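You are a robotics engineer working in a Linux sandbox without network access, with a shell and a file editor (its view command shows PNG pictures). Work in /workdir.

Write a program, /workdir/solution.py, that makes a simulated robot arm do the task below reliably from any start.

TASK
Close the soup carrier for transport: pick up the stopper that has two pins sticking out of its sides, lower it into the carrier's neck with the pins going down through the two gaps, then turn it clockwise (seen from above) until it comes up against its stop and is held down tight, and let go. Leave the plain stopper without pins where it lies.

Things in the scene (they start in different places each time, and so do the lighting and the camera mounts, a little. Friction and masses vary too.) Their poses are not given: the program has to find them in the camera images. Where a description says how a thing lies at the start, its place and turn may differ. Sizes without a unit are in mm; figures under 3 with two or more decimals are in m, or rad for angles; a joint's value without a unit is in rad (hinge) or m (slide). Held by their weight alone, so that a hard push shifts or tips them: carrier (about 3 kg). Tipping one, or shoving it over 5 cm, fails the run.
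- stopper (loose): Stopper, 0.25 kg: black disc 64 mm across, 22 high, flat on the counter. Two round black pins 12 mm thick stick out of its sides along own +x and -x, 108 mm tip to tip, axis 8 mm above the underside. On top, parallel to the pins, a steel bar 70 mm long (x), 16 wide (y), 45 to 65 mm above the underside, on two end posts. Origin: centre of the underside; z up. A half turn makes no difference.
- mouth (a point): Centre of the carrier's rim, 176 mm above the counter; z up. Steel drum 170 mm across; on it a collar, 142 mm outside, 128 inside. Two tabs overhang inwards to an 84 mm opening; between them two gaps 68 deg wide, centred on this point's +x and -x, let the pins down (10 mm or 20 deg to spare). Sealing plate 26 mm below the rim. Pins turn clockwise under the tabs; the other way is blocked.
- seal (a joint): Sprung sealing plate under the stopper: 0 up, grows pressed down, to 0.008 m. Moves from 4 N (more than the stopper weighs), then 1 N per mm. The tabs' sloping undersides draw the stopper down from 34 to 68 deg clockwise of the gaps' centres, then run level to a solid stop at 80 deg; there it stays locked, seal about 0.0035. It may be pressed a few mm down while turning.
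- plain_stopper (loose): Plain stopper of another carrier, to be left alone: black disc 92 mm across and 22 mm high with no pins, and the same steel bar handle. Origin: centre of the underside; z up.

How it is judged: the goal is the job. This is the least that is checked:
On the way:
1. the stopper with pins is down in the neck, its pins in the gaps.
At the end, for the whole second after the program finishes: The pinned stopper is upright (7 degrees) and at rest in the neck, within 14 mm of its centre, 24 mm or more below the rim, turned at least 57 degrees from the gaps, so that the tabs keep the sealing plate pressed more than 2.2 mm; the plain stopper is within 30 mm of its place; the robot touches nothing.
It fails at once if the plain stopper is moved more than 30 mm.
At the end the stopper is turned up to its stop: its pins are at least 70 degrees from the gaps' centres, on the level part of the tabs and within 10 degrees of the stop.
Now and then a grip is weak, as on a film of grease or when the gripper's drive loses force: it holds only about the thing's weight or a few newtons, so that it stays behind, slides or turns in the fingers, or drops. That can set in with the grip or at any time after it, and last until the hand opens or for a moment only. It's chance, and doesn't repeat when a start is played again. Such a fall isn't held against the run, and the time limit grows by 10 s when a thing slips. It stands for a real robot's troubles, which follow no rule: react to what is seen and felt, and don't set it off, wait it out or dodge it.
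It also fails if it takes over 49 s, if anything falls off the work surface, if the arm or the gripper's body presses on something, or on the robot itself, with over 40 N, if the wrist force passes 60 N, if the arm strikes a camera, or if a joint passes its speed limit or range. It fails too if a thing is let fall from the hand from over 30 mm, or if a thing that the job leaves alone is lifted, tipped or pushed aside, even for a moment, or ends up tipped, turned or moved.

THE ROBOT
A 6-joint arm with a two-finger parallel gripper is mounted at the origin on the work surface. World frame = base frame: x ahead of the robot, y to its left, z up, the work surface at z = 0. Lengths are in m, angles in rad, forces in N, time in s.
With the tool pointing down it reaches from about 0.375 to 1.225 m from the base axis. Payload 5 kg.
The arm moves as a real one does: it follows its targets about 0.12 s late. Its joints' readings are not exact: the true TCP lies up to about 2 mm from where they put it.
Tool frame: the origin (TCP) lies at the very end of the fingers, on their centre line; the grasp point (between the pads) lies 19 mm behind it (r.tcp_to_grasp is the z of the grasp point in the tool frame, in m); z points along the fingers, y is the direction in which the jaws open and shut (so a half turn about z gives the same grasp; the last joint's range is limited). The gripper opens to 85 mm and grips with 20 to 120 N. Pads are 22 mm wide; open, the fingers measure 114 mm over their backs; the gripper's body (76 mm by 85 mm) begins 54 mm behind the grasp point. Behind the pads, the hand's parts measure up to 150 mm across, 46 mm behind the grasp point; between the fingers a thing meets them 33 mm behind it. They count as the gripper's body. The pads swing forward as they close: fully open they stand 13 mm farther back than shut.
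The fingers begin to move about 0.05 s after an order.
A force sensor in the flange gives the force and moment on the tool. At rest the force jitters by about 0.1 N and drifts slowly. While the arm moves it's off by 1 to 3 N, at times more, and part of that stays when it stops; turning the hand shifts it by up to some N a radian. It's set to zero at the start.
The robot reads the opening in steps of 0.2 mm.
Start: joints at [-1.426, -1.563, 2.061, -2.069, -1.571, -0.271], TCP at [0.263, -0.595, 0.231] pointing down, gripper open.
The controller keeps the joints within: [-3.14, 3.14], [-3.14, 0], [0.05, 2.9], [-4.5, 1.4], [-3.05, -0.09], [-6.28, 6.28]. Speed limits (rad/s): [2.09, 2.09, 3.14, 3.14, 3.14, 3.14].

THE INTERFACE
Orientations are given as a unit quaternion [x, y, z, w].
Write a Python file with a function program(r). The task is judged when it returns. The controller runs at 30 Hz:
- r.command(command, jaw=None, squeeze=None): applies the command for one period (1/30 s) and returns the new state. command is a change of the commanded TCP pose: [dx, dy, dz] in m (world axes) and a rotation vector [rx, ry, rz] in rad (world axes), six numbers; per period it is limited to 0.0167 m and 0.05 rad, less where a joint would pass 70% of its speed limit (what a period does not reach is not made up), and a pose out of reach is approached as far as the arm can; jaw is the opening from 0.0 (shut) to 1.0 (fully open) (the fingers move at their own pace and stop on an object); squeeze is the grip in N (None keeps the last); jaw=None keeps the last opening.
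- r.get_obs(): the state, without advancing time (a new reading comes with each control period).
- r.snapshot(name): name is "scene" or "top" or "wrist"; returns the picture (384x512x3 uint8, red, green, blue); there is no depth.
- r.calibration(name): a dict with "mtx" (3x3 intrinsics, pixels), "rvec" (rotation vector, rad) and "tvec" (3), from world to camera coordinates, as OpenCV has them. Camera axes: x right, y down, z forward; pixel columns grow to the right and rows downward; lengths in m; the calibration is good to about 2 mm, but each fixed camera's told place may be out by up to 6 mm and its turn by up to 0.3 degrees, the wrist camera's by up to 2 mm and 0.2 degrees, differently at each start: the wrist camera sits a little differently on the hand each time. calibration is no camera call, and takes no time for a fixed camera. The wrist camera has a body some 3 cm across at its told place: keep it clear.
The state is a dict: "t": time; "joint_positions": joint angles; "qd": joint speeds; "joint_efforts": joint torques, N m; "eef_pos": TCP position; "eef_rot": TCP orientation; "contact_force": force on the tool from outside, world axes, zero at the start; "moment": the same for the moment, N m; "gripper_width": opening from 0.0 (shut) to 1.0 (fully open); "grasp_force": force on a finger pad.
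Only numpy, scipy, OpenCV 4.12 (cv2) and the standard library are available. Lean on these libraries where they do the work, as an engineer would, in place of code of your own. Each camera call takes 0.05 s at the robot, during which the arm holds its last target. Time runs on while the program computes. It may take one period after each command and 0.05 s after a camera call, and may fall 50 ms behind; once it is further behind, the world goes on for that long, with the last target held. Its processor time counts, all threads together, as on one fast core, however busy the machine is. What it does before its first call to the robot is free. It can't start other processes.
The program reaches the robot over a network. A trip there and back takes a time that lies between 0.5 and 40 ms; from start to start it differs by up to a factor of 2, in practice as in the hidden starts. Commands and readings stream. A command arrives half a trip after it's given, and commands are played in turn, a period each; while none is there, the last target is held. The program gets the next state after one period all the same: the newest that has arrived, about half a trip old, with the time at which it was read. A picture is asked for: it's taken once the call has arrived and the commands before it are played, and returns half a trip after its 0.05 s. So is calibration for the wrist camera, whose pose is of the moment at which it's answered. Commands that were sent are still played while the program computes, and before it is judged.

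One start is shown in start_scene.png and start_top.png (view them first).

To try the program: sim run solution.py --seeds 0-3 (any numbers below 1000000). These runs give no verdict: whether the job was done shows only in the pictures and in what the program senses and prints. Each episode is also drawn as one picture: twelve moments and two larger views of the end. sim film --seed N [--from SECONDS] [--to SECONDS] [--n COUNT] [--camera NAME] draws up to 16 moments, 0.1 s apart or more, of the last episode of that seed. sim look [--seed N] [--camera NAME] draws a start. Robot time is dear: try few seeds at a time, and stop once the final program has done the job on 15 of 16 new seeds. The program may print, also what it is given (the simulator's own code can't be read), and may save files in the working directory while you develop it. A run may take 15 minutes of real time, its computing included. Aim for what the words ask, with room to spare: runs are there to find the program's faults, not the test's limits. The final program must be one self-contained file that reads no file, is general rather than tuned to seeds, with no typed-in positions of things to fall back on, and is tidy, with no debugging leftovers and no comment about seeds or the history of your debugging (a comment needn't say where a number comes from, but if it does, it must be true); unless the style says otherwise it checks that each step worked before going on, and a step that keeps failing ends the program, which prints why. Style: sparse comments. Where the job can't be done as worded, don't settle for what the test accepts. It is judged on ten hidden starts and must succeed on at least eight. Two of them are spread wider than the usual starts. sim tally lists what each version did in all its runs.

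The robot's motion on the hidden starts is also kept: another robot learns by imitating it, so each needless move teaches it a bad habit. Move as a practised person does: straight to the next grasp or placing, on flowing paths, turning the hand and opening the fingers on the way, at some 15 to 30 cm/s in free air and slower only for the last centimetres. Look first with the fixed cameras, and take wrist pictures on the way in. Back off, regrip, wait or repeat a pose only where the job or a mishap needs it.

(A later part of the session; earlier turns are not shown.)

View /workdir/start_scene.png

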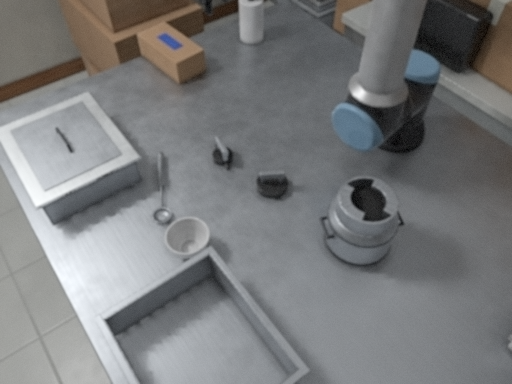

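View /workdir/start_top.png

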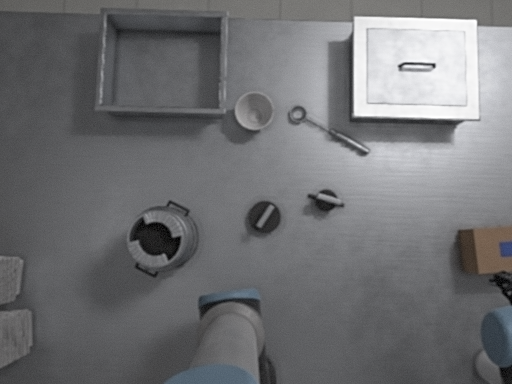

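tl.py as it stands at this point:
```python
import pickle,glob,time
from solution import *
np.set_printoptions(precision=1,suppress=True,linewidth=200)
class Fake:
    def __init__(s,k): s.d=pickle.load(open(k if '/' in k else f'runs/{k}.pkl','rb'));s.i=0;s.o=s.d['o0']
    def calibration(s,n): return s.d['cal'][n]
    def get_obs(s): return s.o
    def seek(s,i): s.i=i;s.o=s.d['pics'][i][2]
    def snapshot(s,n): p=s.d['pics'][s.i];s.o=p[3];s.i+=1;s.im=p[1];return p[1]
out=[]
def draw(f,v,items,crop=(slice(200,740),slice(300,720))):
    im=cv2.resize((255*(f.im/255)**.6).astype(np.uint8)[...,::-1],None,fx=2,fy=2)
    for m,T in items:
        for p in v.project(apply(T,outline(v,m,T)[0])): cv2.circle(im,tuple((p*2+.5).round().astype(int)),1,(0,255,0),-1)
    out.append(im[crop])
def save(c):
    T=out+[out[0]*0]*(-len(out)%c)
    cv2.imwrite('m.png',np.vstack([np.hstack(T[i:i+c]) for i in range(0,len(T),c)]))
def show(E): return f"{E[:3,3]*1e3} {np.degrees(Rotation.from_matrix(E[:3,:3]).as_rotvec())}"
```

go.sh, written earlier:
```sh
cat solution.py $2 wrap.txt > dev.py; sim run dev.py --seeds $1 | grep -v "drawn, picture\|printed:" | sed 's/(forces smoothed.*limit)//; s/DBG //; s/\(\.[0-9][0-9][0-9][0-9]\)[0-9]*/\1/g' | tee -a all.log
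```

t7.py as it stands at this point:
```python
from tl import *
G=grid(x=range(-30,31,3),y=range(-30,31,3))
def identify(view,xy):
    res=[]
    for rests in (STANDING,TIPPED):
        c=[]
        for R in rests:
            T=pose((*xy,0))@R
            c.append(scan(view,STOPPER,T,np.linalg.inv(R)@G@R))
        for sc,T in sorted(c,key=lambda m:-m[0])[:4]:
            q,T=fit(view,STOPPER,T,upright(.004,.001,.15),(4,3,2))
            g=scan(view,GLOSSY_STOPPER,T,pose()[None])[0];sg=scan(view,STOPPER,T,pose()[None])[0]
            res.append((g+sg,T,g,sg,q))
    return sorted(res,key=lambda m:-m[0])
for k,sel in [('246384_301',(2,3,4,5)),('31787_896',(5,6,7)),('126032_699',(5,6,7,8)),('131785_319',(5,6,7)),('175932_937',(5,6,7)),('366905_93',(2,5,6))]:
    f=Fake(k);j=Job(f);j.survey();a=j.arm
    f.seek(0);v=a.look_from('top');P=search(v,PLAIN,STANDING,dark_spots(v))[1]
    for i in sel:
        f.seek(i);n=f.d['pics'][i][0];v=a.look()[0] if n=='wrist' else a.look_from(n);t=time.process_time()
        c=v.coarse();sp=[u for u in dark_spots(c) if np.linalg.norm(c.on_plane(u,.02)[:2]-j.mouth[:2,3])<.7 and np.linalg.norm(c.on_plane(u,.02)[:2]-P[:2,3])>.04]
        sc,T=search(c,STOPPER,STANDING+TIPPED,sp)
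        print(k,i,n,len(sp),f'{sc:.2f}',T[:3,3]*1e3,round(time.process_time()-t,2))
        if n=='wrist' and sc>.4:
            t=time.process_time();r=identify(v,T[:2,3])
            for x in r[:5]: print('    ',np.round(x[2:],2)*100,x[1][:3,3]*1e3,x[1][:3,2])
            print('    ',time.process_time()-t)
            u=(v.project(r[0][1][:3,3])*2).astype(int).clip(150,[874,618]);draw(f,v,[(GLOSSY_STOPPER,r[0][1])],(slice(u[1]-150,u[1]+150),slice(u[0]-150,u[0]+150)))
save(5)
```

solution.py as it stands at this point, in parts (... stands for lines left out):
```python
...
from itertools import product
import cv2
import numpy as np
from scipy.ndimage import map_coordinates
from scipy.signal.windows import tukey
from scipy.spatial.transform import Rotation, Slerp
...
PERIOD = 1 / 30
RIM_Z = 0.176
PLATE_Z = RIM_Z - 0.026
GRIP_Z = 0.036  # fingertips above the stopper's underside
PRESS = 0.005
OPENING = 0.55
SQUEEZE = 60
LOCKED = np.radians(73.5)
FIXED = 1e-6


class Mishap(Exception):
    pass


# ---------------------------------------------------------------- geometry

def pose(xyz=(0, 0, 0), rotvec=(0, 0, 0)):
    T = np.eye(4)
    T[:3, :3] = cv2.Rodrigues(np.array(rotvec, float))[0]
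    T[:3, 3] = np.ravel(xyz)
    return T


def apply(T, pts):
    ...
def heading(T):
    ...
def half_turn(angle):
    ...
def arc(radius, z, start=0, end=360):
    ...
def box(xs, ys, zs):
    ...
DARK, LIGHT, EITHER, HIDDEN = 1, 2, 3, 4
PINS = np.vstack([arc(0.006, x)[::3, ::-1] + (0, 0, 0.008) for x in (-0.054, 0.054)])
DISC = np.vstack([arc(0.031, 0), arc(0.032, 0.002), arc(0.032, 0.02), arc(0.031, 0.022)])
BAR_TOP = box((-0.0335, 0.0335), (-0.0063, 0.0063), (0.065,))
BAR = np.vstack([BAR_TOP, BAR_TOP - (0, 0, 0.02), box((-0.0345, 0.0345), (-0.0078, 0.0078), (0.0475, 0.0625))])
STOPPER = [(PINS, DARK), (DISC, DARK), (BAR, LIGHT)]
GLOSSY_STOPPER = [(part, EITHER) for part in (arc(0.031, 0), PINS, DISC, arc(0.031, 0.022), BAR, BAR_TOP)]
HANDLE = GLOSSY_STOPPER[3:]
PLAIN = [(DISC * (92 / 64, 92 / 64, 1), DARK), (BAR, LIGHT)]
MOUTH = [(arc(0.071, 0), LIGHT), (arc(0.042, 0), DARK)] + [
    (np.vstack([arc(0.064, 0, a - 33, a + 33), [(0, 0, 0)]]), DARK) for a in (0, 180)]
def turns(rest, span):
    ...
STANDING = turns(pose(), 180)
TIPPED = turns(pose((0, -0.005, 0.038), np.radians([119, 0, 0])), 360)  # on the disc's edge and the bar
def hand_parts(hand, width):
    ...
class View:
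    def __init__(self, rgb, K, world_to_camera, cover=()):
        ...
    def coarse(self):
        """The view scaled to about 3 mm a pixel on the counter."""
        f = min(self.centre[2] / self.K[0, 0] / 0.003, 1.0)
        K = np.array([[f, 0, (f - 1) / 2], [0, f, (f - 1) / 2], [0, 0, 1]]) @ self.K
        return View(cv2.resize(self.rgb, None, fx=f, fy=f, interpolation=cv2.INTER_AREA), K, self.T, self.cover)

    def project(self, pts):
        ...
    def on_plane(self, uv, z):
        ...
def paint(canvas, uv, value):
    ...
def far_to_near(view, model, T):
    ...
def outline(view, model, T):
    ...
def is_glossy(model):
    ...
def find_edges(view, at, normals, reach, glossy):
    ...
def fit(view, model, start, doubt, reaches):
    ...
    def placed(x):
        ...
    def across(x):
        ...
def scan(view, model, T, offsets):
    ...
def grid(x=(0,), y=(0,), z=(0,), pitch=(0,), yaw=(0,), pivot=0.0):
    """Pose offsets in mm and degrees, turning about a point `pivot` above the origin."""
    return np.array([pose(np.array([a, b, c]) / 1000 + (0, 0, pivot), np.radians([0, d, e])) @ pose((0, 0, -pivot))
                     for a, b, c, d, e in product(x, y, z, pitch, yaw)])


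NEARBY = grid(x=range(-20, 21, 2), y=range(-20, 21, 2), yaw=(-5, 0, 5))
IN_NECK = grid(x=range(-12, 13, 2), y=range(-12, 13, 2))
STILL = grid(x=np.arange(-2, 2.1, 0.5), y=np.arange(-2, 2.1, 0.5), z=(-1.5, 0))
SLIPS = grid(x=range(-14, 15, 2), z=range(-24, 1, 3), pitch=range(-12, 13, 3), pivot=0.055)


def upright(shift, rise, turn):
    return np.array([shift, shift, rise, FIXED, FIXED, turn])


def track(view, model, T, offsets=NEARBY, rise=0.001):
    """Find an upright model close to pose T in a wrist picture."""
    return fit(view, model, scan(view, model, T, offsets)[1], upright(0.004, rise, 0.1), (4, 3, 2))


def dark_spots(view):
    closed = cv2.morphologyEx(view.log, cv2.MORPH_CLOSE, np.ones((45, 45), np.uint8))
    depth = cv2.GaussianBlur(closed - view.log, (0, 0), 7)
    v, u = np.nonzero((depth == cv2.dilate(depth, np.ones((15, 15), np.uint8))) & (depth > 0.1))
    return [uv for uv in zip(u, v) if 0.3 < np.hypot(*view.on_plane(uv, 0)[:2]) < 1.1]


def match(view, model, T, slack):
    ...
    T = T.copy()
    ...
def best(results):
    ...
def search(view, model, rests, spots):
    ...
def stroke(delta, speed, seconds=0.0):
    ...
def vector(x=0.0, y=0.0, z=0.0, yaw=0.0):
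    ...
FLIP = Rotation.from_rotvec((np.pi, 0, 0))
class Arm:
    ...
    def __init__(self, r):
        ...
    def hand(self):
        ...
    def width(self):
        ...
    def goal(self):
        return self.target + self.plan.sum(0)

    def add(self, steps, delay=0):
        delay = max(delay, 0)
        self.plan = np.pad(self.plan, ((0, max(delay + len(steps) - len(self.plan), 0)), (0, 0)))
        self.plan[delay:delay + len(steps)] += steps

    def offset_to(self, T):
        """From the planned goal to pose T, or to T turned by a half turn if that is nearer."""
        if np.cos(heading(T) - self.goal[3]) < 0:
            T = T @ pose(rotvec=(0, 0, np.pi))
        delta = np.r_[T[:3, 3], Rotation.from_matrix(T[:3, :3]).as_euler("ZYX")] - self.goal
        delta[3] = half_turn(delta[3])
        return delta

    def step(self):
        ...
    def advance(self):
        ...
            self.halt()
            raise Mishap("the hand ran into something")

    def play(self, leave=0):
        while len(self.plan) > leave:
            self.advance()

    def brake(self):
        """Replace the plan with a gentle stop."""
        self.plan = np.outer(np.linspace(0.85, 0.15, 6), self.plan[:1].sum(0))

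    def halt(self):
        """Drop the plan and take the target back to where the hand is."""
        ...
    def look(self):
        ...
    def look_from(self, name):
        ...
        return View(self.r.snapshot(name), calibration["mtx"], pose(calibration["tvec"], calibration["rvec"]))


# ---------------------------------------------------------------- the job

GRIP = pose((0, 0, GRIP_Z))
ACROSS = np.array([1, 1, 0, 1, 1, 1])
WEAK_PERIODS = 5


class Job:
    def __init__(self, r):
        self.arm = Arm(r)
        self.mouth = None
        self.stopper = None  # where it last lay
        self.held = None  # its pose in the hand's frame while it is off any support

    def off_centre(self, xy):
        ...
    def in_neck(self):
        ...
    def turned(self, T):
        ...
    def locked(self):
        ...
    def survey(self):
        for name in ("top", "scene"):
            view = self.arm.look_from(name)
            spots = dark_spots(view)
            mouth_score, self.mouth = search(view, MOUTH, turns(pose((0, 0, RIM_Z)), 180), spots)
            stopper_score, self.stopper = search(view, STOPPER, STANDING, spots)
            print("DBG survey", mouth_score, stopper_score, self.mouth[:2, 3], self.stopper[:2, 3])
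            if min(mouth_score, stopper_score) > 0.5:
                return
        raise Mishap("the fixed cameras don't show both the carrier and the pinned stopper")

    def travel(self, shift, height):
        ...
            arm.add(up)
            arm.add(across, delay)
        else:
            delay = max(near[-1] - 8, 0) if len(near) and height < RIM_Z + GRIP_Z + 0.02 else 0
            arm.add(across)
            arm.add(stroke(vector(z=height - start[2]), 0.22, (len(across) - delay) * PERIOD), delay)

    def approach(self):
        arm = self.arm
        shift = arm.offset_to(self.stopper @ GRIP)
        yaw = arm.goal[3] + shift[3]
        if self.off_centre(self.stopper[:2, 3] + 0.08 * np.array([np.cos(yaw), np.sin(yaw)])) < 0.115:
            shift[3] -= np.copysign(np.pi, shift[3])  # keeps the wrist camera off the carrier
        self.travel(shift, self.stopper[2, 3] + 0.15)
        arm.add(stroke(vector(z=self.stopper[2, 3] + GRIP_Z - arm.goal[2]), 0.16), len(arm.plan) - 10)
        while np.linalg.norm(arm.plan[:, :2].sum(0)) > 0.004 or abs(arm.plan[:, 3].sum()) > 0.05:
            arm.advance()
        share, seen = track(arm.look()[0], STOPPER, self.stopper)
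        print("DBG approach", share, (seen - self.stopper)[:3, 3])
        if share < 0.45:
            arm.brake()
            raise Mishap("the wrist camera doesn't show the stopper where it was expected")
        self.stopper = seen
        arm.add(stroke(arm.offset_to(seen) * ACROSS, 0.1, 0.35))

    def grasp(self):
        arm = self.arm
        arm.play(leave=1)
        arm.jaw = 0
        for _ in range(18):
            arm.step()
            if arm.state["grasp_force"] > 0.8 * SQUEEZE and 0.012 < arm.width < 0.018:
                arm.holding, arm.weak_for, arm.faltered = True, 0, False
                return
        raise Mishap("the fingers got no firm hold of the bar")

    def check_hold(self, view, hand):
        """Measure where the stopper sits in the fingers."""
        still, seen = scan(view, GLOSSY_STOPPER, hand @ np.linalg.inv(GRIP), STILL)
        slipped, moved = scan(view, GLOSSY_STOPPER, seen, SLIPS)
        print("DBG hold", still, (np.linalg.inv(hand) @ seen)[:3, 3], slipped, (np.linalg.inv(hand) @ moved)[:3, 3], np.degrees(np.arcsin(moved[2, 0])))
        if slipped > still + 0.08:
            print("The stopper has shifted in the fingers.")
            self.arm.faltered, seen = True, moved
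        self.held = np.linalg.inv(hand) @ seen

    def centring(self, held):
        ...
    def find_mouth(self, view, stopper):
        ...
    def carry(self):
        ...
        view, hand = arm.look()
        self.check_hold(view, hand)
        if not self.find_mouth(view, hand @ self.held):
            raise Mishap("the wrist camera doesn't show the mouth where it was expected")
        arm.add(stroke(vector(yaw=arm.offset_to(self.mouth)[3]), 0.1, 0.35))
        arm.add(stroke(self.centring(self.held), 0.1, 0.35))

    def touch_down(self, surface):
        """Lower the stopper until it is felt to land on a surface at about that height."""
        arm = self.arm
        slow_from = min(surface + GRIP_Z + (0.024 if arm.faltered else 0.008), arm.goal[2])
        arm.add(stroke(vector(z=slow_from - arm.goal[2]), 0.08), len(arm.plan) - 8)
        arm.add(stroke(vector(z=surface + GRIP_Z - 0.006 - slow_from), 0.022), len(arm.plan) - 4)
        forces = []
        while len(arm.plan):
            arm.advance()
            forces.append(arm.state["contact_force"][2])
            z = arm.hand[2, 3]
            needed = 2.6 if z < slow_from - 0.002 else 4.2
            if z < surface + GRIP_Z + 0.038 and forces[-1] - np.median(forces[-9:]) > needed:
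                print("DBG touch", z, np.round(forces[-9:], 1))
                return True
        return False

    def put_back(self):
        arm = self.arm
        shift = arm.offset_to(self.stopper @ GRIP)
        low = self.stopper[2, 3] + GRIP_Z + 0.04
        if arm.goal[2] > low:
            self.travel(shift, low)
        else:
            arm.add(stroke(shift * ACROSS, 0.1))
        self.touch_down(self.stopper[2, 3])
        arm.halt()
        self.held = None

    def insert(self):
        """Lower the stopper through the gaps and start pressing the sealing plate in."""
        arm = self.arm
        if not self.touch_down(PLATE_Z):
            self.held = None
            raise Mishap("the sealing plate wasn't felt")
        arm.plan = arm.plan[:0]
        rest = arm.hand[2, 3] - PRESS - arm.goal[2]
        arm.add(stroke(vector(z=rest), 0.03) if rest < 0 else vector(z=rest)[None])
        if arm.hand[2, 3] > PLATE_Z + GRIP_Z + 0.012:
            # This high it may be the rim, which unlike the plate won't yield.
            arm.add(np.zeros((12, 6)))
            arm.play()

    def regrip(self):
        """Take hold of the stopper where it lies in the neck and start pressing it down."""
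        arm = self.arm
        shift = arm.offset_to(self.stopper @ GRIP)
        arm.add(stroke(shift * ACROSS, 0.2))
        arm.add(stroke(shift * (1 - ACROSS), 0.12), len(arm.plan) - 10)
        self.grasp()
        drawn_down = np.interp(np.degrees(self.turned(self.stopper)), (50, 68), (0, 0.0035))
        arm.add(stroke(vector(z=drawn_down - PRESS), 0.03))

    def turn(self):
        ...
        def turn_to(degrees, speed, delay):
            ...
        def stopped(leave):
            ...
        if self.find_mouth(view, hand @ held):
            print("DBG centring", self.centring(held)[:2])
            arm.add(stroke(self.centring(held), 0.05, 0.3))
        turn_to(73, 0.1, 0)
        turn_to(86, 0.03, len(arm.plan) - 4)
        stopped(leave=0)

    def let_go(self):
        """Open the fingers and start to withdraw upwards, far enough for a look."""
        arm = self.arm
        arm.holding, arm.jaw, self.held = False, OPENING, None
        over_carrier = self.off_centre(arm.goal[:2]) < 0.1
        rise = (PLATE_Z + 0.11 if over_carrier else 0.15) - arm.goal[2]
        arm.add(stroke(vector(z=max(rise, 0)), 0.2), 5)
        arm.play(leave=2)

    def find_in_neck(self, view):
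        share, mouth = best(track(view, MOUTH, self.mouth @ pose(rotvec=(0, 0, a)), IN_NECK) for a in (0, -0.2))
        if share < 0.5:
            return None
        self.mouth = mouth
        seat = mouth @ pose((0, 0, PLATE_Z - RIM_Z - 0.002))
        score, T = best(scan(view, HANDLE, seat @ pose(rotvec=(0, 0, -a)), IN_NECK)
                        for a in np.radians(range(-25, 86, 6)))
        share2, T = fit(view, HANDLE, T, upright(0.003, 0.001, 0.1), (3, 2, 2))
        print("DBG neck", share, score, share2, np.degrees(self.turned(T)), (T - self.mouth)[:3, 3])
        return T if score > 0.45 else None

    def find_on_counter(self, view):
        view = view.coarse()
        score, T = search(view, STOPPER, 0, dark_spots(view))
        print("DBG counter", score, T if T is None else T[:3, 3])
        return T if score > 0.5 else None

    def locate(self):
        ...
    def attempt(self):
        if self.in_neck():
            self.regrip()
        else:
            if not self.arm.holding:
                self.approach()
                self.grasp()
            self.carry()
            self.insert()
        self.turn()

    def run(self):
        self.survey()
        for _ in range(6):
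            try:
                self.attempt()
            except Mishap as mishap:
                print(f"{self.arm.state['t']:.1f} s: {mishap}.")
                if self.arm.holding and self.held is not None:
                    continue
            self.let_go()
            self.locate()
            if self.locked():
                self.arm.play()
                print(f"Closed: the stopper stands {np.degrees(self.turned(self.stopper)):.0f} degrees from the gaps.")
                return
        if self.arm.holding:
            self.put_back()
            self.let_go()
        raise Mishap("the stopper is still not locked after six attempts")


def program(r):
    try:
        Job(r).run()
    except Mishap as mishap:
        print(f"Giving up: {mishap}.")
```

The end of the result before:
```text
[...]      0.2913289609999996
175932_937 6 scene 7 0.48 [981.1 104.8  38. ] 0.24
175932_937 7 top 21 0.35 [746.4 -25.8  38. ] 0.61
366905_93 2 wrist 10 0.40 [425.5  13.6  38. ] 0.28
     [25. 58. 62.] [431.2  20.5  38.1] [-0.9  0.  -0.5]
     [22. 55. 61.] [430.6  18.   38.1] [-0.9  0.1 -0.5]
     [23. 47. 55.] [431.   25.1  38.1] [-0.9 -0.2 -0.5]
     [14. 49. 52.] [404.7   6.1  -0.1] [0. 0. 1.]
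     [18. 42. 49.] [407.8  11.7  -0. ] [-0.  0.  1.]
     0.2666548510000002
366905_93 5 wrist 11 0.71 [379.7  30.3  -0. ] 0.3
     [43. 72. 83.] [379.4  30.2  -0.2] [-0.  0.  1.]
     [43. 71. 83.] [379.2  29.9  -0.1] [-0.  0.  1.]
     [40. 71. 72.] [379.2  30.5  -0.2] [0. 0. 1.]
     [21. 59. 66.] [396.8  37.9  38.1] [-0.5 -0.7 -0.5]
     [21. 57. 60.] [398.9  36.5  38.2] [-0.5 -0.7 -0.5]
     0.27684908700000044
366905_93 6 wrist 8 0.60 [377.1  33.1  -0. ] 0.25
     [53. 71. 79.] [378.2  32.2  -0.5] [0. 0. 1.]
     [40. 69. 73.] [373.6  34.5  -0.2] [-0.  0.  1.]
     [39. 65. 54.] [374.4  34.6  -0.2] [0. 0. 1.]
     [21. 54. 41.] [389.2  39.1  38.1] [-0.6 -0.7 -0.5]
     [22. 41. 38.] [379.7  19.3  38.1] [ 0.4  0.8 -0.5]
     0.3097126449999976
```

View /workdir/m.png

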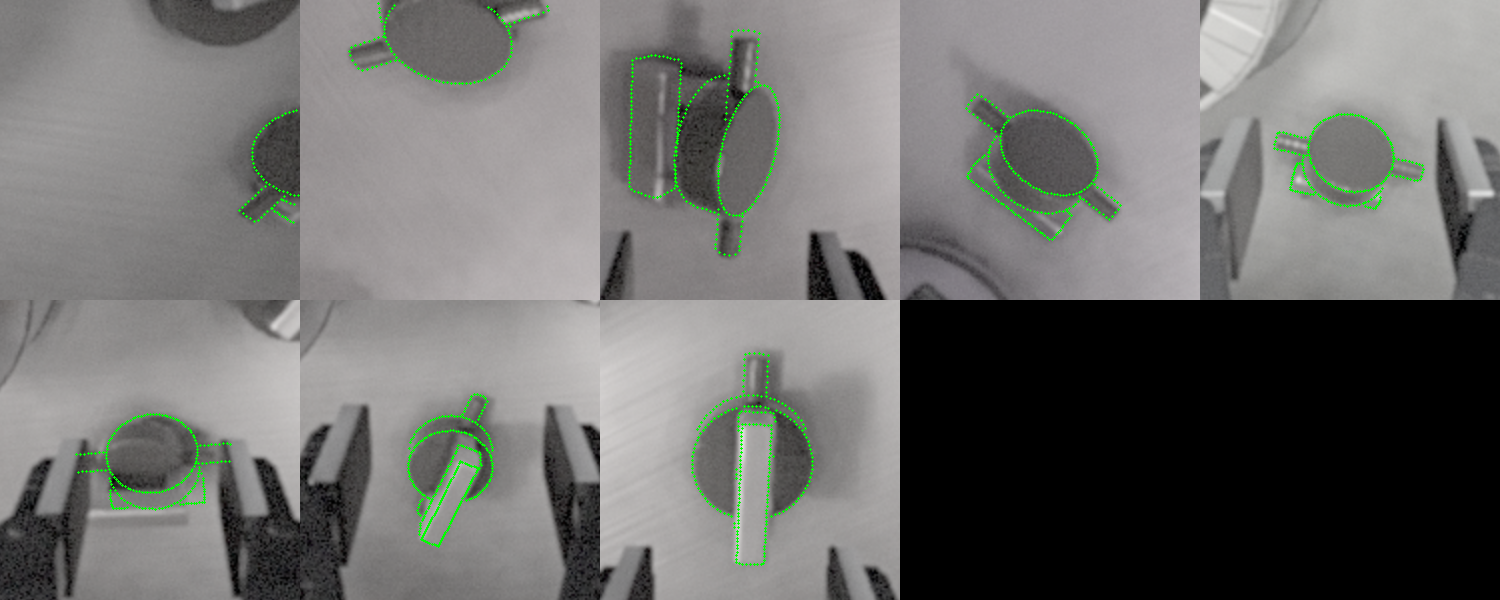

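```bash
cd /workdir; python3 - <<'E'
s=open('solution.py').read()
def rep(a,b):
    global s
    assert a in s,a
    s=s.replace(a,b)
rep('''on the counter."""
        f = min''','''on the counter, with the hand painted out."""
        rgb = self.rgb.copy()
        for pts in self.cover:
            paint(rgb, self.project(pts), cv2.mean(self.rgb[:len(rgb) // 2]))
        f = min''')
rep("cv2.resize(self.rgb, None","cv2.resize(rgb, None")
open('solution.py','w').write(s)
E
python3 t7.py | grep -v "survey\|^    "
cat > t8.py <<'E'
from tl import *
for k,i in [('246384_301',3),('246384_301',4),('31787_896',5),('126032_699',8)]:
    f=Fake(k);a=Arm(f);f.seek(i);c=a.look()[0].coarse();im=cv2.resize(c.rgb,(640,480));s=640/c.rgb.shape[1]
    for u in dark_spots(c): cv2.circle(im,(int(u[0]*s),int(u[1]*s)),4,(0,0,255),-1)
    out.append(im)
save(2)
E
python3 t8.py
```

View /workdir/m.png

```text
246384_301 2 wrist 10 0.71 [ 444.2 -144.3   38. ] 0.29
246384_301 3 wrist 6 0.55 [445.3 130.7  38. ] 0.17
246384_301 4 wrist 6 0.29 [ 423.7 -207.5   38. ] 0.19
246384_301 5 scene 13 0.69 [ 401.2 -185.9   38. ] 0.41
31787_896 5 wrist 12 0.40 [592.2 -61.7  38. ] 0.37
31787_896 6 scene 12 0.44 [ 939.4 -263.6   38. ] 0.35
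31787_896 7 top 24 0.74 [577.4 -54.3  38. ] 0.62
126032_699 5 wrist 10 0.42 [450.  161.6  38. ] 0.32
126032_699 6 scene 12 0.79 [ 542.8 -154.6   38. ] 0.32
126032_699 7 wrist 6 0.51 [ 531.7 -182.2   38. ] 0.2
126032_699 8 wrist 7 0.34 [ 527.  -169.6   38. ] 0.24
131785_319 5 wrist 10 0.67 [535.6  86.5  38. ] 0.29
131785_319 6 scene 13 0.48 [ 871.8 -270.    38. ] 0.33
131785_319 7 top 17 0.40 [484.3 213.1  38. ] 0.48
175932_937 5 wrist 12 0.79 [363. 126.  38.] 0.34
175932_937 6 scene 7 0.48 [981.1 104.8  38. ] 0.26
175932_937 7 top 21 0.35 [746.4 -25.8  38. ] 0.51
366905_93 2 wrist 9 0.40 [425.5  13.6  38. ] 0.31
366905_93 5 wrist 10 0.72 [379.7  30.3  -0. ] 0.32
366905_93 6 wrist 6 0.62 [377.1  33.1  -0. ] 0.2
```

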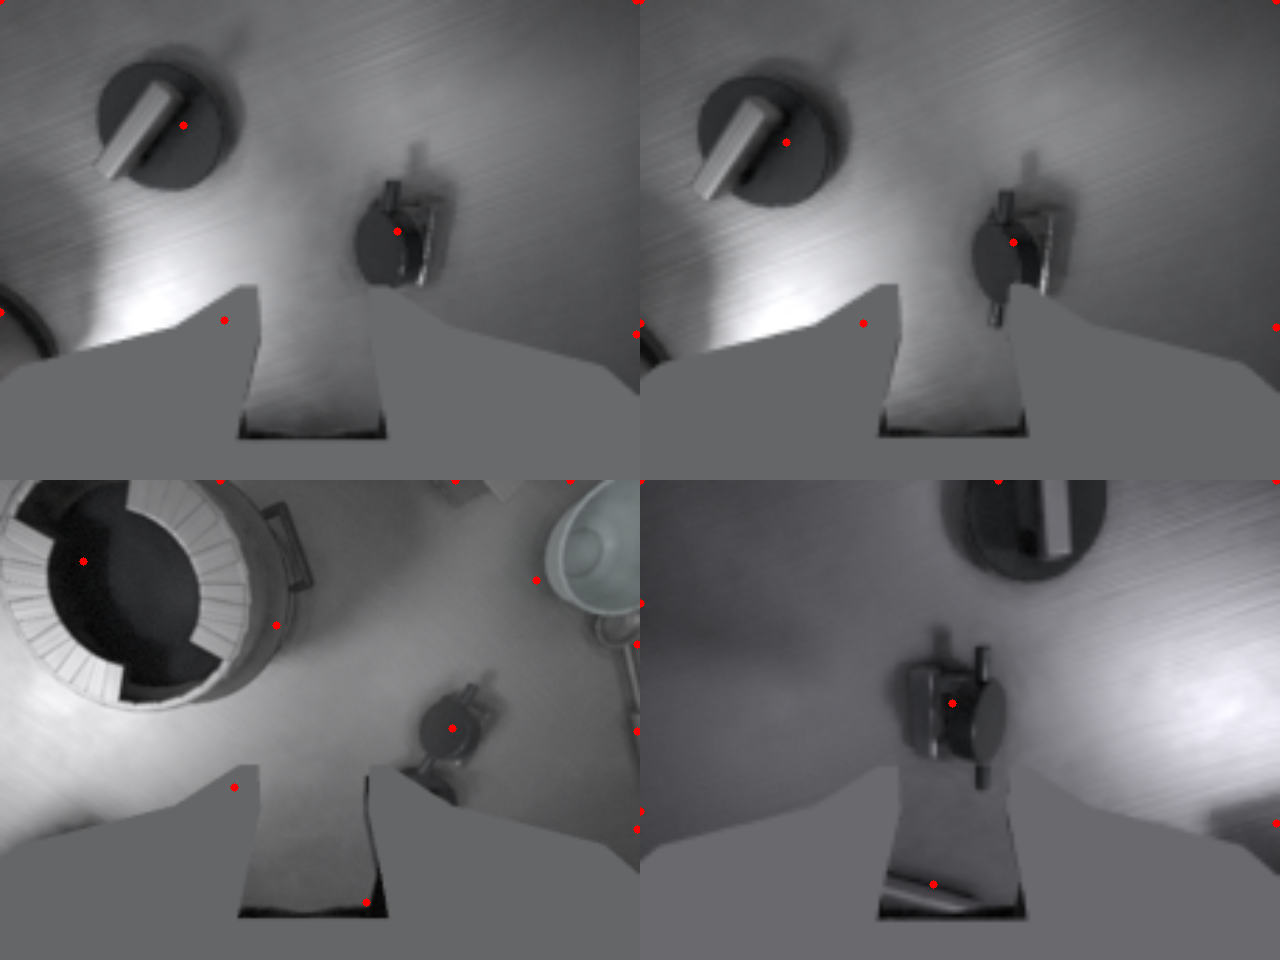

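```bash
cd /workdir; cat > t9.py <<'E'
from tl import *
import sys
G=grid(x=range(-30,31,3),y=range(-30,31,3))
PERCHED=[T for roll in (0,25,50,75,100) for T in turns(pose((0,0,RIM_Z+.006),np.radians([roll,0,0]))@pose((0,0,-.008)),360 if roll else 180)]
for k,i in [a.split(':') for a in sys.argv[1:]]:
    f=Fake(k);j=Job(f);j.survey();a=j.arm;f.seek(int(i));v,h=a.look();t=time.process_time()
    c=[scan(v,GLOSSY_STOPPER,pose((*j.mouth[:2,3],0))@R,np.linalg.inv(R)@G@R) for R in PERCHED]
    res=[]
    for sc,T in sorted(c,key=lambda m:-m[0])[:12]:
        q,T=fit(v,GLOSSY_STOPPER,T,np.array([.005,.005,.006,.2,.2,.15]),(6,4,3,2))
        g=scan(v,GLOSSY_STOPPER,T,pose()[None])[0];sg=scan(v,STOPPER,T,pose()[None])[0]
        res.append((g,T,sc,sg,q))
    res.sort(key=lambda m:-m[0]);print(time.process_time()-t)
    for x in res[:5]: print(np.array([x[0],*x[2:]])*100,x[1][:3,3]*1e3,x[1][:3,2]);draw(f,v,[(GLOSSY_STOPPER,x[1])],(slice(150,550),slice(320,720)))
save(5)
E
python3 t9.py 183607_712:6 183607_712:3
```

View /workdir/m.png

```text
DBG survey 0.8047630786895752 0.7590229733045711 [0.5 0.1] [ 0.5 -0.1]
1.8169321810000003
[35.3 22.  14.1 65.5] [458.8 113.  184.8] [ 0.   1.  -0.3]
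[29.  19.6 12.5 51.3] [465.9 117.9 179.5] [-0.4  0.8  0.3]
[27.9 20.8  1.7 49.4] [462.8 119.3 173.3] [-0.4  0.8  0.5]
[ 25.8  22.7 -10.6  54.3] [461.7 115.9 178.9] [ 0.  -1.   0.2]
[22.2 17.8 20.8 47.1] [444.8 150.5 178.3] [ 0.  -0.7  0.7]
DBG survey 0.8047630786895752 0.7590229733045711 [0.5 0.1] [ 0.5 -0.1]
1.7157571330000003
[34.  19.3 14.5 62.2] [459.1 111.4 191.4] [ 0.   1.  -0.3]
[ 32.6  26.7 -44.8  64.6] [460.4 105.  176.7] [-0.   1.   0.2]
[26.1 20.9  9.6 49.3] [466.9 118.2 177.9] [-0.4  0.8  0.3]
[24.8 18.5  2.4 44.2] [464.2 119.9 171.7] [-0.4  0.8  0.6]
[23.6 23.6 35.  57.6] [472.7 147.1 185.4] [ 0.  -1.  -0.2]
```

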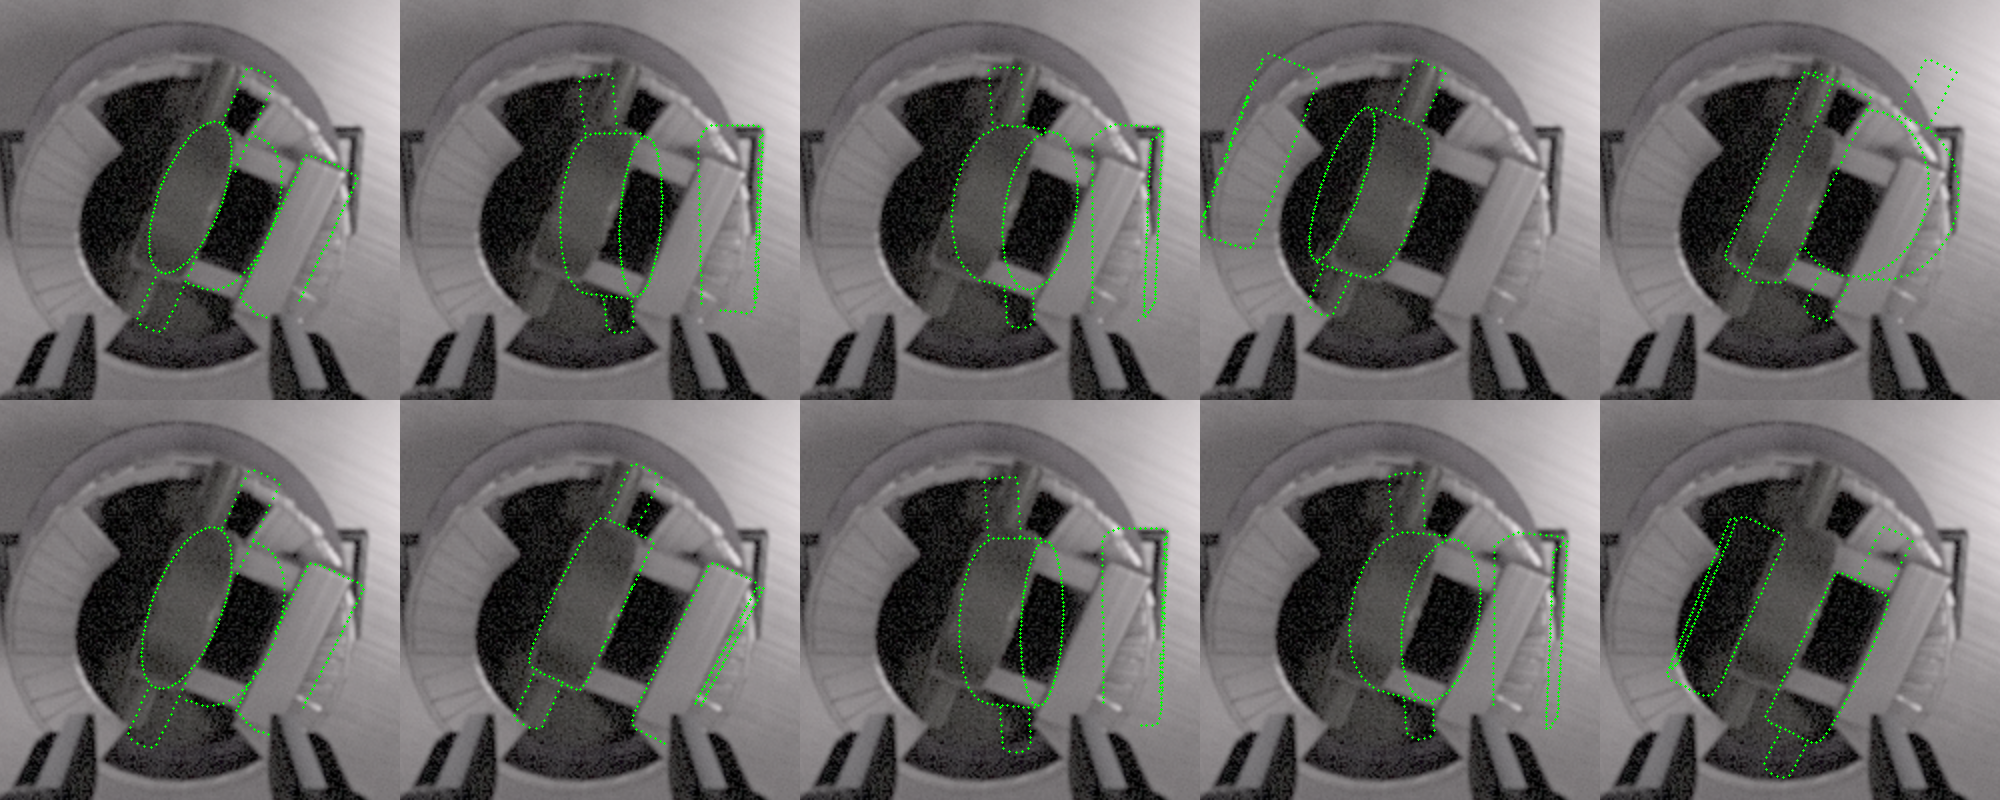

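```bash
cd /workdir; python3 - <<'E'
s=open('solution.py').read()
def rep(a,b):
    global s
    assert a in s,a
    s=s.replace(a,b)
def between(a,b,new):
    global s
    i=s.index(a);j=s.index(b,i);s=s[:i]+new+s[j:]
rep("IN_NECK = grid","AROUND = grid(x=range(-33, 34, 3), y=range(-33, 34, 3))\nIN_NECK = grid")
rep('''def dark_spots(''','''def identify(view, xy):
    """How the stopper lies, standing or tipped, on the counter around xy in a wrist picture."""
    results = []
    for rests in (STANDING, TIPPED):
        scans = [scan(view, STOPPER, pose((*xy, 0)) @ T, np.linalg.inv(T) @ AROUND @ T) for T in rests]
        for _, T in sorted(scans, key=lambda s: -s[0])[:4]:
            _, T = fit(view, STOPPER, T, upright(0.004, 0.001, 0.15), (4, 3, 2))
            results.append((sum(scan(view, model, T, pose()[None])[0] for model in (STOPPER, GLOSSY_STOPPER)), T))
    return best(results)


def dark_spots(''')
rep('''    return [uv for uv in zip(u, v) if 0.3 <''','''    order = np.argsort(-depth[v, u])
    return [uv for uv in zip(u[order], v[order]) if 0.28 <''')
between("    def offset_to(","    def step(",'''    def offset_to(self, T, either_way=True):
        """From the planned goal to pose T, or to T turned by a half turn if that is allowed and nearer."""
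        if either_way and np.cos(heading(T) - self.goal[3]) < 0:
            T = T @ pose(rotvec=(0, 0, np.pi))
        delta = np.r_[T[:3, 3], Rotation.from_matrix(T[:3, :3]).as_euler("ZYX")] - self.goal
        delta[3] = (delta[3] + np.pi) % (2 * np.pi) - np.pi
        return delta

''')
rep('''    def brake(self):''','''    def grip(self, width):
        self.jaw = 0
        for _ in range(18):
            self.step()
            if self.state["grasp_force"] > 0.8 * SQUEEZE and abs(self.width - width) < 0.004:
                self.holding, self.weak_for, self.faltered = True, 0, False
                return
        raise Mishap("the fingers got no firm hold of the bar")

    def brake(self):''')
rep('''WEAK_PERIODS = 5
''','''WEAK_PERIODS = 5
# Balls (x, y, z, radius) around the hand's body, its camera and the wrist.
HAND_BALLS = np.array([(0, 0, 0.11, 0.045), (0.081, 0, 0.143, 0.022), (0, 0, 0.2, 0.05), (0, 0, 0.3, 0.09)])
''')
rep('''        self.mouth = None
''','''        self.mouth = self.plain = None
        self.home = None  # where the stopper stood at the start
''')
rep('''            print("DBG survey", mouth_score, stopper_score, self.mouth[:2, 3], self.stopper[:2, 3])
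            if min(mouth_score, stopper_score) > 0.5:
                return
        raise Mishap("the fixed cameras don't show both the carrier and the pinned stopper")
''','''            plain_score, self.plain = search(view, PLAIN, STANDING[::2], spots)
            print("DBG survey", mouth_score, stopper_score, plain_score, self.mouth[:2, 3], self.stopper[:2, 3])
            if min(mouth_score, stopper_score) > 0.5:
                self.home = self.stopper[:2, 3]
                return
        raise Mishap("the fixed cameras don't show both the carrier and the pinned stopper")

    def has_room(self, hand, opening):
        """Whether the hand in this pose keeps off the carrier, the plain stopper and the robot's base."""
        g = opening * 0.085 / 2
        fingers = [(0, side * y, z, radius) for side in (-1, 1)
                   for y, z, radius in ((g + 0.005, 0.015, 0.012), (0.035 + g / 2, 0.065, 0.02))]
        balls = np.vstack([fingers, HAND_BALLS])
        at = apply(hand, balls[:, :3])
        cylinders = [(self.mouth[:2, 3], 0.085, RIM_Z), (self.plain[:2, 3], 0.046, 0.022), (self.plain[:2, 3], 0.035, 0.065)]
        cylinders += [(xy, 0.033, 0.14) for xy in apply(self.mouth, box((0,), (-0.083, 0.083), (0,)))[:, :2]]
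        gap = min((np.maximum(np.linalg.norm(at[:, :2] - xy, axis=1) - radius, at[:, 2] - top) - balls[:, 3]).min()
                  for xy, radius, top in cylinders)
        return gap > 0.004 and np.hypot(*at[-1, :2]) > 0.34

    def bar_grasps(self):
        """The free ways of gripping the standing stopper across its bar, the nearest first."""
        if self.stopper[2, 2] < 0.9:
            return []
        hands = [self.stopper @ pose((0, 0, GRIP_Z), (0, 0, a)) for a in (0, np.pi)]
        return sorted((hand for hand in hands if self.has_room(hand, OPENING)),
                      key=lambda hand: abs(self.arm.offset_to(hand, False)[3]))
''')
between("    def approach(self):","        arm.add(stroke(vector(z=self.stopper",'''    def pick(self, hand):
        arm = self.arm
        arm.jaw = OPENING
        self.travel(arm.offset_to(hand, False), self.stopper[2, 3] + 0.15)
''')
between("\n    def grasp(self):","    def check_hold",'''        arm.play(leave=1)
        arm.grip(0.016)

''')
rep("        self.grasp()\n        drawn","        arm.play(leave=1)\n        arm.grip(0.016)\n        drawn")
rep("        if share < 0.45:\n","        if share < 0.4:\n")
rep('''    def touch_down(self, surface):
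        """Lower the stopper until it is felt to land on a surface at about that height."""''','''    def touch_down(self, height):
        """Lower the stopper until it is felt to land, which is expected with the fingertips at `height`."""''')
rep("min(surface + GRIP_Z + (","min(height + (");rep("z=surface + GRIP_Z - 0.006","z=height - 0.006");rep("z < surface + GRIP_Z + 0.038","z < height + 0.038")
rep("self.touch_down(self.stopper[2, 3])","self.touch_down(self.stopper[2, 3] + GRIP_Z)");rep("self.touch_down(PLATE_Z)","self.touch_down(PLATE_Z + GRIP_Z)")
between("    def let_go(","    def find_in_neck",'''    def hop(self, hand, above):
        """Up, across and down to `above` over a pose in which the hand may lean."""
        arm = self.arm
        shift = arm.offset_to(hand, False)
        path = arm.goal[:2] + np.linspace(0, 1, 9)[:, None] * shift[:2]
        height = max(0.27 if self.off_centre(path).min() < 0.25 else 0.16, arm.goal[2])
        arm.add(stroke(vector(z=height - arm.goal[2]), 0.22))
        arm.add(stroke(shift * ACROSS, 0.22), len(arm.plan) - 9)
        arm.add(stroke(vector(z=hand[2, 3] + above - arm.goal[2]), 0.2), len(arm.plan) - 9)

    def plan_righting(self):
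        """Hand poses for taking the bar by its ends and for setting the stopper down nearly upright."""
        bar = apply(self.stopper, np.array([0, 0, 0.055])) + (0, 0, 0.003)
        options = []
        for side, lean in product((-np.pi / 2, np.pi / 2), np.radians(range(-40, 41, 10))):
            yaw = heading(self.stopper) + side
            take = pose(bar, (0, 0, yaw)) @ pose(rotvec=(0, lean, 0)) @ pose((0, 0, -0.013))
            held = np.linalg.inv(take) @ self.stopper
            tilt = np.arctan2(held[0, 2], held[2, 2])
            end_lean = np.clip(-tilt, -1.0, 1.0)
            if abs(tilt + end_lean) > np.radians(42) or not self.has_room(take, 1.0):
                continue
            for place, swing in product((self.stopper[:2, 3], self.home), np.radians(range(-150, 181, 30))):
                put = pose(rotvec=(0, 0, yaw + swing)) @ pose(rotvec=(0, end_lean, 0))
                put[:3, 3] = np.r_[place - (put @ held)[:2, 3], -apply(put @ held, DISC)[:, 2].min()]
                roomy = self.off_centre(place) > 0.19 and np.linalg.norm(place - self.plain[:2, 3]) > 0.105
                if roomy and self.has_room(put, 1.0):
                    effort = abs(self.arm.offset_to(take, False)[3]) + abs(swing) + 4 * np.linalg.norm(place - bar[:2])
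                    options.append((-effort - 8 * abs(tilt + end_lean) - abs(lean), (take, put)))
        if not options:
            raise Impasse("the stopper lies where the hand has no room to take it")
        return best(options)[1]

    def set_right(self):
        """Stand a tipped or hemmed-in stopper on a free place."""
        arm = self.arm
        take, put = self.plan_righting()
        print("DBG right", arm.offset_to(take, False), take[:3, 3], take[:3, 2], put[:3, 3], put[:3, 2])
        arm.jaw = 1.0
        self.hop(take, 0.02)
        arm.add(stroke(vector(z=-0.02), 0.035), len(arm.plan) - 5)
        arm.play()
        arm.grip(0.069)
        self.hop(put, 0.035)
        self.touch_down(put[2, 3])
        arm.halt()

    def let_go(self):
        """Open the fingers and start to withdraw upwards, far enough for a look."""
        arm = self.arm
        arm.holding, arm.jaw, self.held = False, OPENING if arm.width < 0.04 else 1.0, None
        over_carrier = self.off_centre(arm.goal[:2]) < 0.1
        rise = (PLATE_Z + 0.11 if over_carrier else 0.15) - arm.goal[2]
        arm.add(stroke(vector(z=max(rise, 0)), 0.2), 5)
        if abs(arm.goal[4]) > 0.01:
            arm.add(stroke(-arm.goal * (0, 0, 0, 0, 1, 1), 0.22), len(arm.plan) - 12)
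        arm.play(leave=2)

''')
between("    def find_on_counter","    def run(",'''    def open_spots(self, view):
        """Dark spots that are neither the carrier nor the plain stopper, with their places on the counter."""
        spots = [(uv, view.on_plane(uv, 0.025)[:2]) for uv in dark_spots(view)]
        return [(uv, xy) for uv, xy in spots
                if 0.1 < self.off_centre(xy) < 0.9 and self.off_centre(view.on_plane(uv, RIM_Z)[:2]) > 0.075
                and np.linalg.norm(xy - self.plain[:2, 3]) > 0.05 and min(uv) > 0]

    def find_on_counter(self, view, hand):
        spots = sorted((xy for _, xy in self.open_spots(view.coarse())), key=lambda xy: np.linalg.norm(xy - hand[:2, 3]))
        for xy in spots[:4]:
            score, T = identify(view, xy)
            print("DBG identify", xy, score, T[:3, 3], T[:3, 2])
            if score > 0.85:
                return T
        return None

    def find_from_afar(self):
        for name in ("scene", "top"):
            view = self.arm.look_from(name)
            score, T = search(view, STOPPER, STANDING + TIPPED, [uv for uv, _ in self.open_spots(view)])
            print("DBG afar", name, score, T[:3, 3])
            if score > 0.52:
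                return T
        return None

    def locate(self):
        """Find the stopper after it has left the fingers."""
        arm = self.arm
        fell = arm.goal[2] > 0.16
        for _ in range(4):
            view, hand = arm.look()
            seen = self.find_in_neck(view) if self.off_centre(hand[:2, 3]) < 0.05 else None
            if seen is not None:
                return seen
            seen = self.find_on_counter(view, hand)
            if seen is not None and not fell and np.linalg.norm((seen - hand)[:2, 3]) < 0.045:
                return seen
            if seen is None:
                seen = self.find_from_afar()
            if seen is None and self.off_centre(hand[:2, 3]) < 0.15:
                seen = self.mouth
            if seen is not None:
                height = PLATE_Z + 0.11 if self.off_centre(seen[:2, 3]) < 0.15 else 0.19
                self.travel(vector(*(seen[:2, 3] - arm.goal[:2])), height)
                arm.play()
                fell = False
        raise Impasse("the stopper is neither seated in the neck nor to be seen on the counter")

    def attempt(self):
        if self.in_neck():
            self.regrip()
        else:
            if not self.arm.holding:
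                hands = self.bar_grasps()
                if not hands:
                    self.set_right()
                    return
                self.pick(hands[0])
            self.carry()
            self.insert()
        self.turn()

''')
rep("            self.locate()\n","            self.stopper = self.locate()\n")
rep('''class Mishap(Exception):
    pass
''','''class Mishap(Exception):
    """A step failed and can be tried again."""


class Impasse(Exception):
    """The job can't go on."""
''')
rep('''raise Mishap("the fixed cameras''','''raise Impasse("the fixed cameras''')
rep('''raise Mishap("the stopper is still not''','''raise Impasse("the stopper is still not''')
rep('''    except Mishap as mishap:
        print(f"Giving up: {mishap}.")''','''    except (Mishap, Impasse) as reason:
        print(f"Giving up: {reason}.")''')
open('solution.py','w').write(s)
E
mv runs/* old; sh go.sh 0-4 drop.txt
```

```text
seed 0: ran (17.71 s, 1.72 s of it while the program computed)
  peaks : {'wrist_N': 38.82, 'joint_speed': 0.41}
    survey 0.7892 0.8357 0.8465 [0.4277 0.204 ] [ 0.5971 -0.392 ]
    approach 0.8766 [-0.0032 -0.0007 -0.0004]
    drop at 2.4
    6.1 s: the stopper slipped out of the fingers.
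    neck 0.9685 0.1761 0.3827 22.9695 [ 0.0088 -0.0078 -0.0281]
    identify [0.4488 0.0967] 0.3765 [0.4421 0.0998 0.0379] [-0.4585  0.7448 -0.4848]
    identify [ 0.3271 -0.0712] 0.1282 [ 0.3589 -0.1052  0.0379] [-0.2047 -0.8503 -0.4848]
    identify [ 0.4294 -0.1534] 0.6748 [ 0.4414 -0.1508  0.038 ] [-0.6574 -0.5768 -0.4848]
    identify [ 0.2881 -0.2176] 0.2050 [ 0.2892 -0.1923  0.038 ] [-0.8448  0.2264 -0.4848]
    afar scene 0.7119 [ 0.4087 -0.2167  0.038 ]
    identify [ 0.3984 -0.2254] 0.9528 [ 0.4157 -0.2198  0.038 ] [-0.86   -0.1593 -0.4848]
    right [-0.034  -0.0107 -0.1869  0.029  -0.5236  0.    ] [ 0.3747 -0.2274  0.0031] [-0.4916 -0.0911  0.866 ] [ 0.3794 -0.2266  0.0562] [0.8274 0.1533 0.5403]
    16.3 s: the hand ran into something.
    Giving up: the hand ran into something.
    KEY 246384_543
seed 1: ran (15.67 s, 2.2 s of it while the program computed)
  peaks : {'wrist_N': 6.79, 'joint_speed': 0.42}
    survey 0.8357 0.7817 0.7743 [0.5163 0.2084] [ 0.5701 -0.3801]
    approach 0.9084 [ 0.0059 -0.0096 -0.0007]
    drop at 1.8
    5.4 s: the stopper slipped out of the fingers.
    identify [0.5127 0.0621] 0.4551 [0.5069 0.0562 0.038 ] [-0.0746  0.8714 -0.4848]
    identify [0.3826 0.0186] 1.4331 [0.352  0.0009 0.038 ] [-0.6619  0.5717 -0.4848]
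    identify [ 0.3823 -0.1488] 0.3142 [ 0.3451 -0.112   0.038 ] [-0.6219  0.615  -0.4848]
    identify [ 0.42   -0.2154] 0.1244 [ 0.3935 -0.2527  0.038 ] [-0.4373 -0.7574 -0.4848]
    identify [ 0.2184 -0.1847] 1.1611 [ 0.2518 -0.2137  0.0379] [-0.5134 -0.7081 -0.4848]
    identify [ 0.1204 -0.4095] 1.1610 [ 0.1457 -0.4173  0.038 ] [ 0.2264 -0.8448 -0.4848]
    identify [ 0.1854 -0.5627] 0.0803 [ 0.1474 -0.5567  0.038 ] [-0.8746  0.     -0.4848]
    identify [ 0.3477 -0.6095] 0.6558 [ 0.3343 -0.6441  0.0001] [ 0. -0.  1.]
    identify [ 0.3127 -0.6662] 0.5879 [ 0.3297 -0.6482 -0.    ] [-0. -0.  1.]
    afar scene 0.3386 [0.5125 0.0487 0.    ]
    afar top 0.5953 [0.5126 0.061  0.038 ]
    Giving up: the stopper is neither seated in the neck nor to be seen on the counter.
    KEY 31787_692
seed 2: ran (16.41 s, 2.92 s of it while the program computed)
  peaks : {'wrist_N': 4.52, 'joint_speed': 0.27}
    survey 0.8332 0.8061 0.7735 [0.5803 0.1561] [ 0.4721 -0.2902]
    approach 0.7857 [-0.0062  0.0001 -0.0003]
    drop at 1.2
    4.8 s: the stopper slipped out of the fingers.
    identify [0.4652 0.0587] 0.6803 [0.467  0.0659 0.038 ] [-0.2331 -0.843  -0.4848]
    identify [ 0.4443 -0.3348] 0.3270 [ 0.4473 -0.3458  0.038 ] [ 0.     -0.8746 -0.4848]
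    identify [ 0.3592 -0.3508] 0.1951 [ 0.3742 -0.3778  0.    ] [0. 0. 1.]
    afar scene 0.3371 [0.7898 0.0139 0.038 ]
    afar top 0.6057 [ 0.9222 -0.4914  0.038 ]
    identify [ 0.9324 -0.4667] 0.2493 [ 0.9605 -0.4787  0.038 ] [ 0.8745  0.0136 -0.4848]
    identify [ 0.8117 -0.4732] 0.6357 [ 0.813  -0.4858  0.038 ] [ 0.8544  0.1869 -0.4848]
    identify [ 0.6821 -0.4155] 1.0772 [ 0.6519 -0.4106  0.0379] [-0.2397  0.8411 -0.4848]
    identify [ 0.7065 -0.4078] 0.3169 [ 0.7122 -0.3741  0.038 ] [ 0.8746  0.0032 -0.4848]
    identify [ 0.6737 -0.3309] 0.6986 [ 0.655 -0.327  0.038] [ 0.708  -0.5135 -0.4848]
    identify [ 0.7073 -0.5614] 0.2493 [ 0.6927 -0.537   0.038 ] [ 0.8678 -0.1093 -0.4848]
    identify [ 0.415  -0.4417] 1.0335 [ 0.3862 -0.428   0.038 ] [-0.8481 -0.2137 -0.4848]
    identify [ 0.4247 -0.3862] 0.1333 [ 0.4325 -0.4119  0.038 ] [ 0.8448  0.2264 -0.4848]
    identify [ 0.1543 -0.4509] 1.0362 [ 0.1207 -0.4462  0.0381] [-0.848  -0.2141 -0.4848]
    Giving up: the stopper is neither seated in the neck nor to be seen on the counter.
    KEY 366905_345
seed 3: ran (15.52 s, 2.55 s of it while the program computed)
  peaks : {'wrist_N': 4.91, 'joint_speed': 0.31}
    survey 0.7931 0.8118 0.7985 [0.4791 0.2241] [ 0.5336 -0.4279]
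    approach 0.8506 [ 0.0001  0.0052 -0.0003]
    drop at 1.8
    5.2 s: the stopper slipped out of the fingers.
    identify [0.6187 0.1305] 1.5079 [0.651  0.1467 0.    ] [-0.  0.  1.]
    identify [0.7339 0.1403] 0.6784 [0.7544 0.164  0.0381] [-0.8247  0.2913 -0.4848]
    identify [0.6341 0.267 ] 0.2111 [0.6331 0.294  0.038 ] [ 0.8746 -0.     -0.4848]
    identify [0.7382 0.2326] 0.8723 [0.7535 0.2253 0.0381] [-0.8674  0.112  -0.4848]
    identify [0.7161 0.1073] 0.6015 [0.6971 0.1408 0.038 ] [ 0.8744  0.0174 -0.4848]
    identify [0.864  0.2702] 0.1627 [0.8606 0.2925 0.038 ] [ 0.4336 -0.7596 -0.4848]
    identify [0.8142 0.0786] 0.5458 [ 0.8439  0.0592 -0.    ] [-0. -0.  1.]
    identify [0.888  0.4075] 0.6428 [0.8727 0.3807 0.038 ] [-0.2321 -0.8433 -0.4848]
    afar scene 0.4438 [0.6279 0.1567 0.038 ]
    afar top 0.7004 [ 0.9138 -0.4937  0.038 ]
    identify [ 0.8705 -0.4649] 0.6109 [ 0.867  -0.4407  0.038 ] [ 0.8745  0.0141 -0.4848]
    identify [ 0.8856 -0.3737] 0.8907 [ 0.8996 -0.3437  0.038 ] [ 0.8746 -0.     -0.4848]
    Giving up: the stopper is neither seated in the neck nor to be seen on the counter.
    KEY 126032_68
seed 4: ran (10.42 s, 1.67 s of it while the program computed)
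  peaks : {'wrist_N': 6.07, 'joint_speed': 0.35}
    survey 0.8179 0.8095 0.8157 [0.4506 0.2642] [ 0.525  -0.3021]
    approach 0.7908 [ 0.0067 -0.0009 -0.0006]
    drop at 1.2
    4.9 s: the stopper slipped out of the fingers.
    identify [0.5688 0.0724] 0.5636 [0.5529 0.0828 0.0379] [ 0.8609 -0.1544 -0.4848]
    identify [ 0.3389 -0.0016] 1.0472 [0.3084 0.0189 0.0379] [-0.5219 -0.7018 -0.4848]
    identify [0.3001 0.1589] 0.1748 [0.2639 0.1397 0.038 ] [-0.7522 -0.4463 -0.4848]
    afar scene 0.4041 [0.5424 0.1072 0.038 ]
    afar top 0.7907 [0.5269 0.0869 0.038 ]
    identify [0.5335 0.1022] 1.0250 [0.5349 0.0871 0.0379] [-0.3532  0.8001 -0.4848]
    Giving up: the stopper lies where the hand has no room to take it.
    KEY 131785_314
5 run
```

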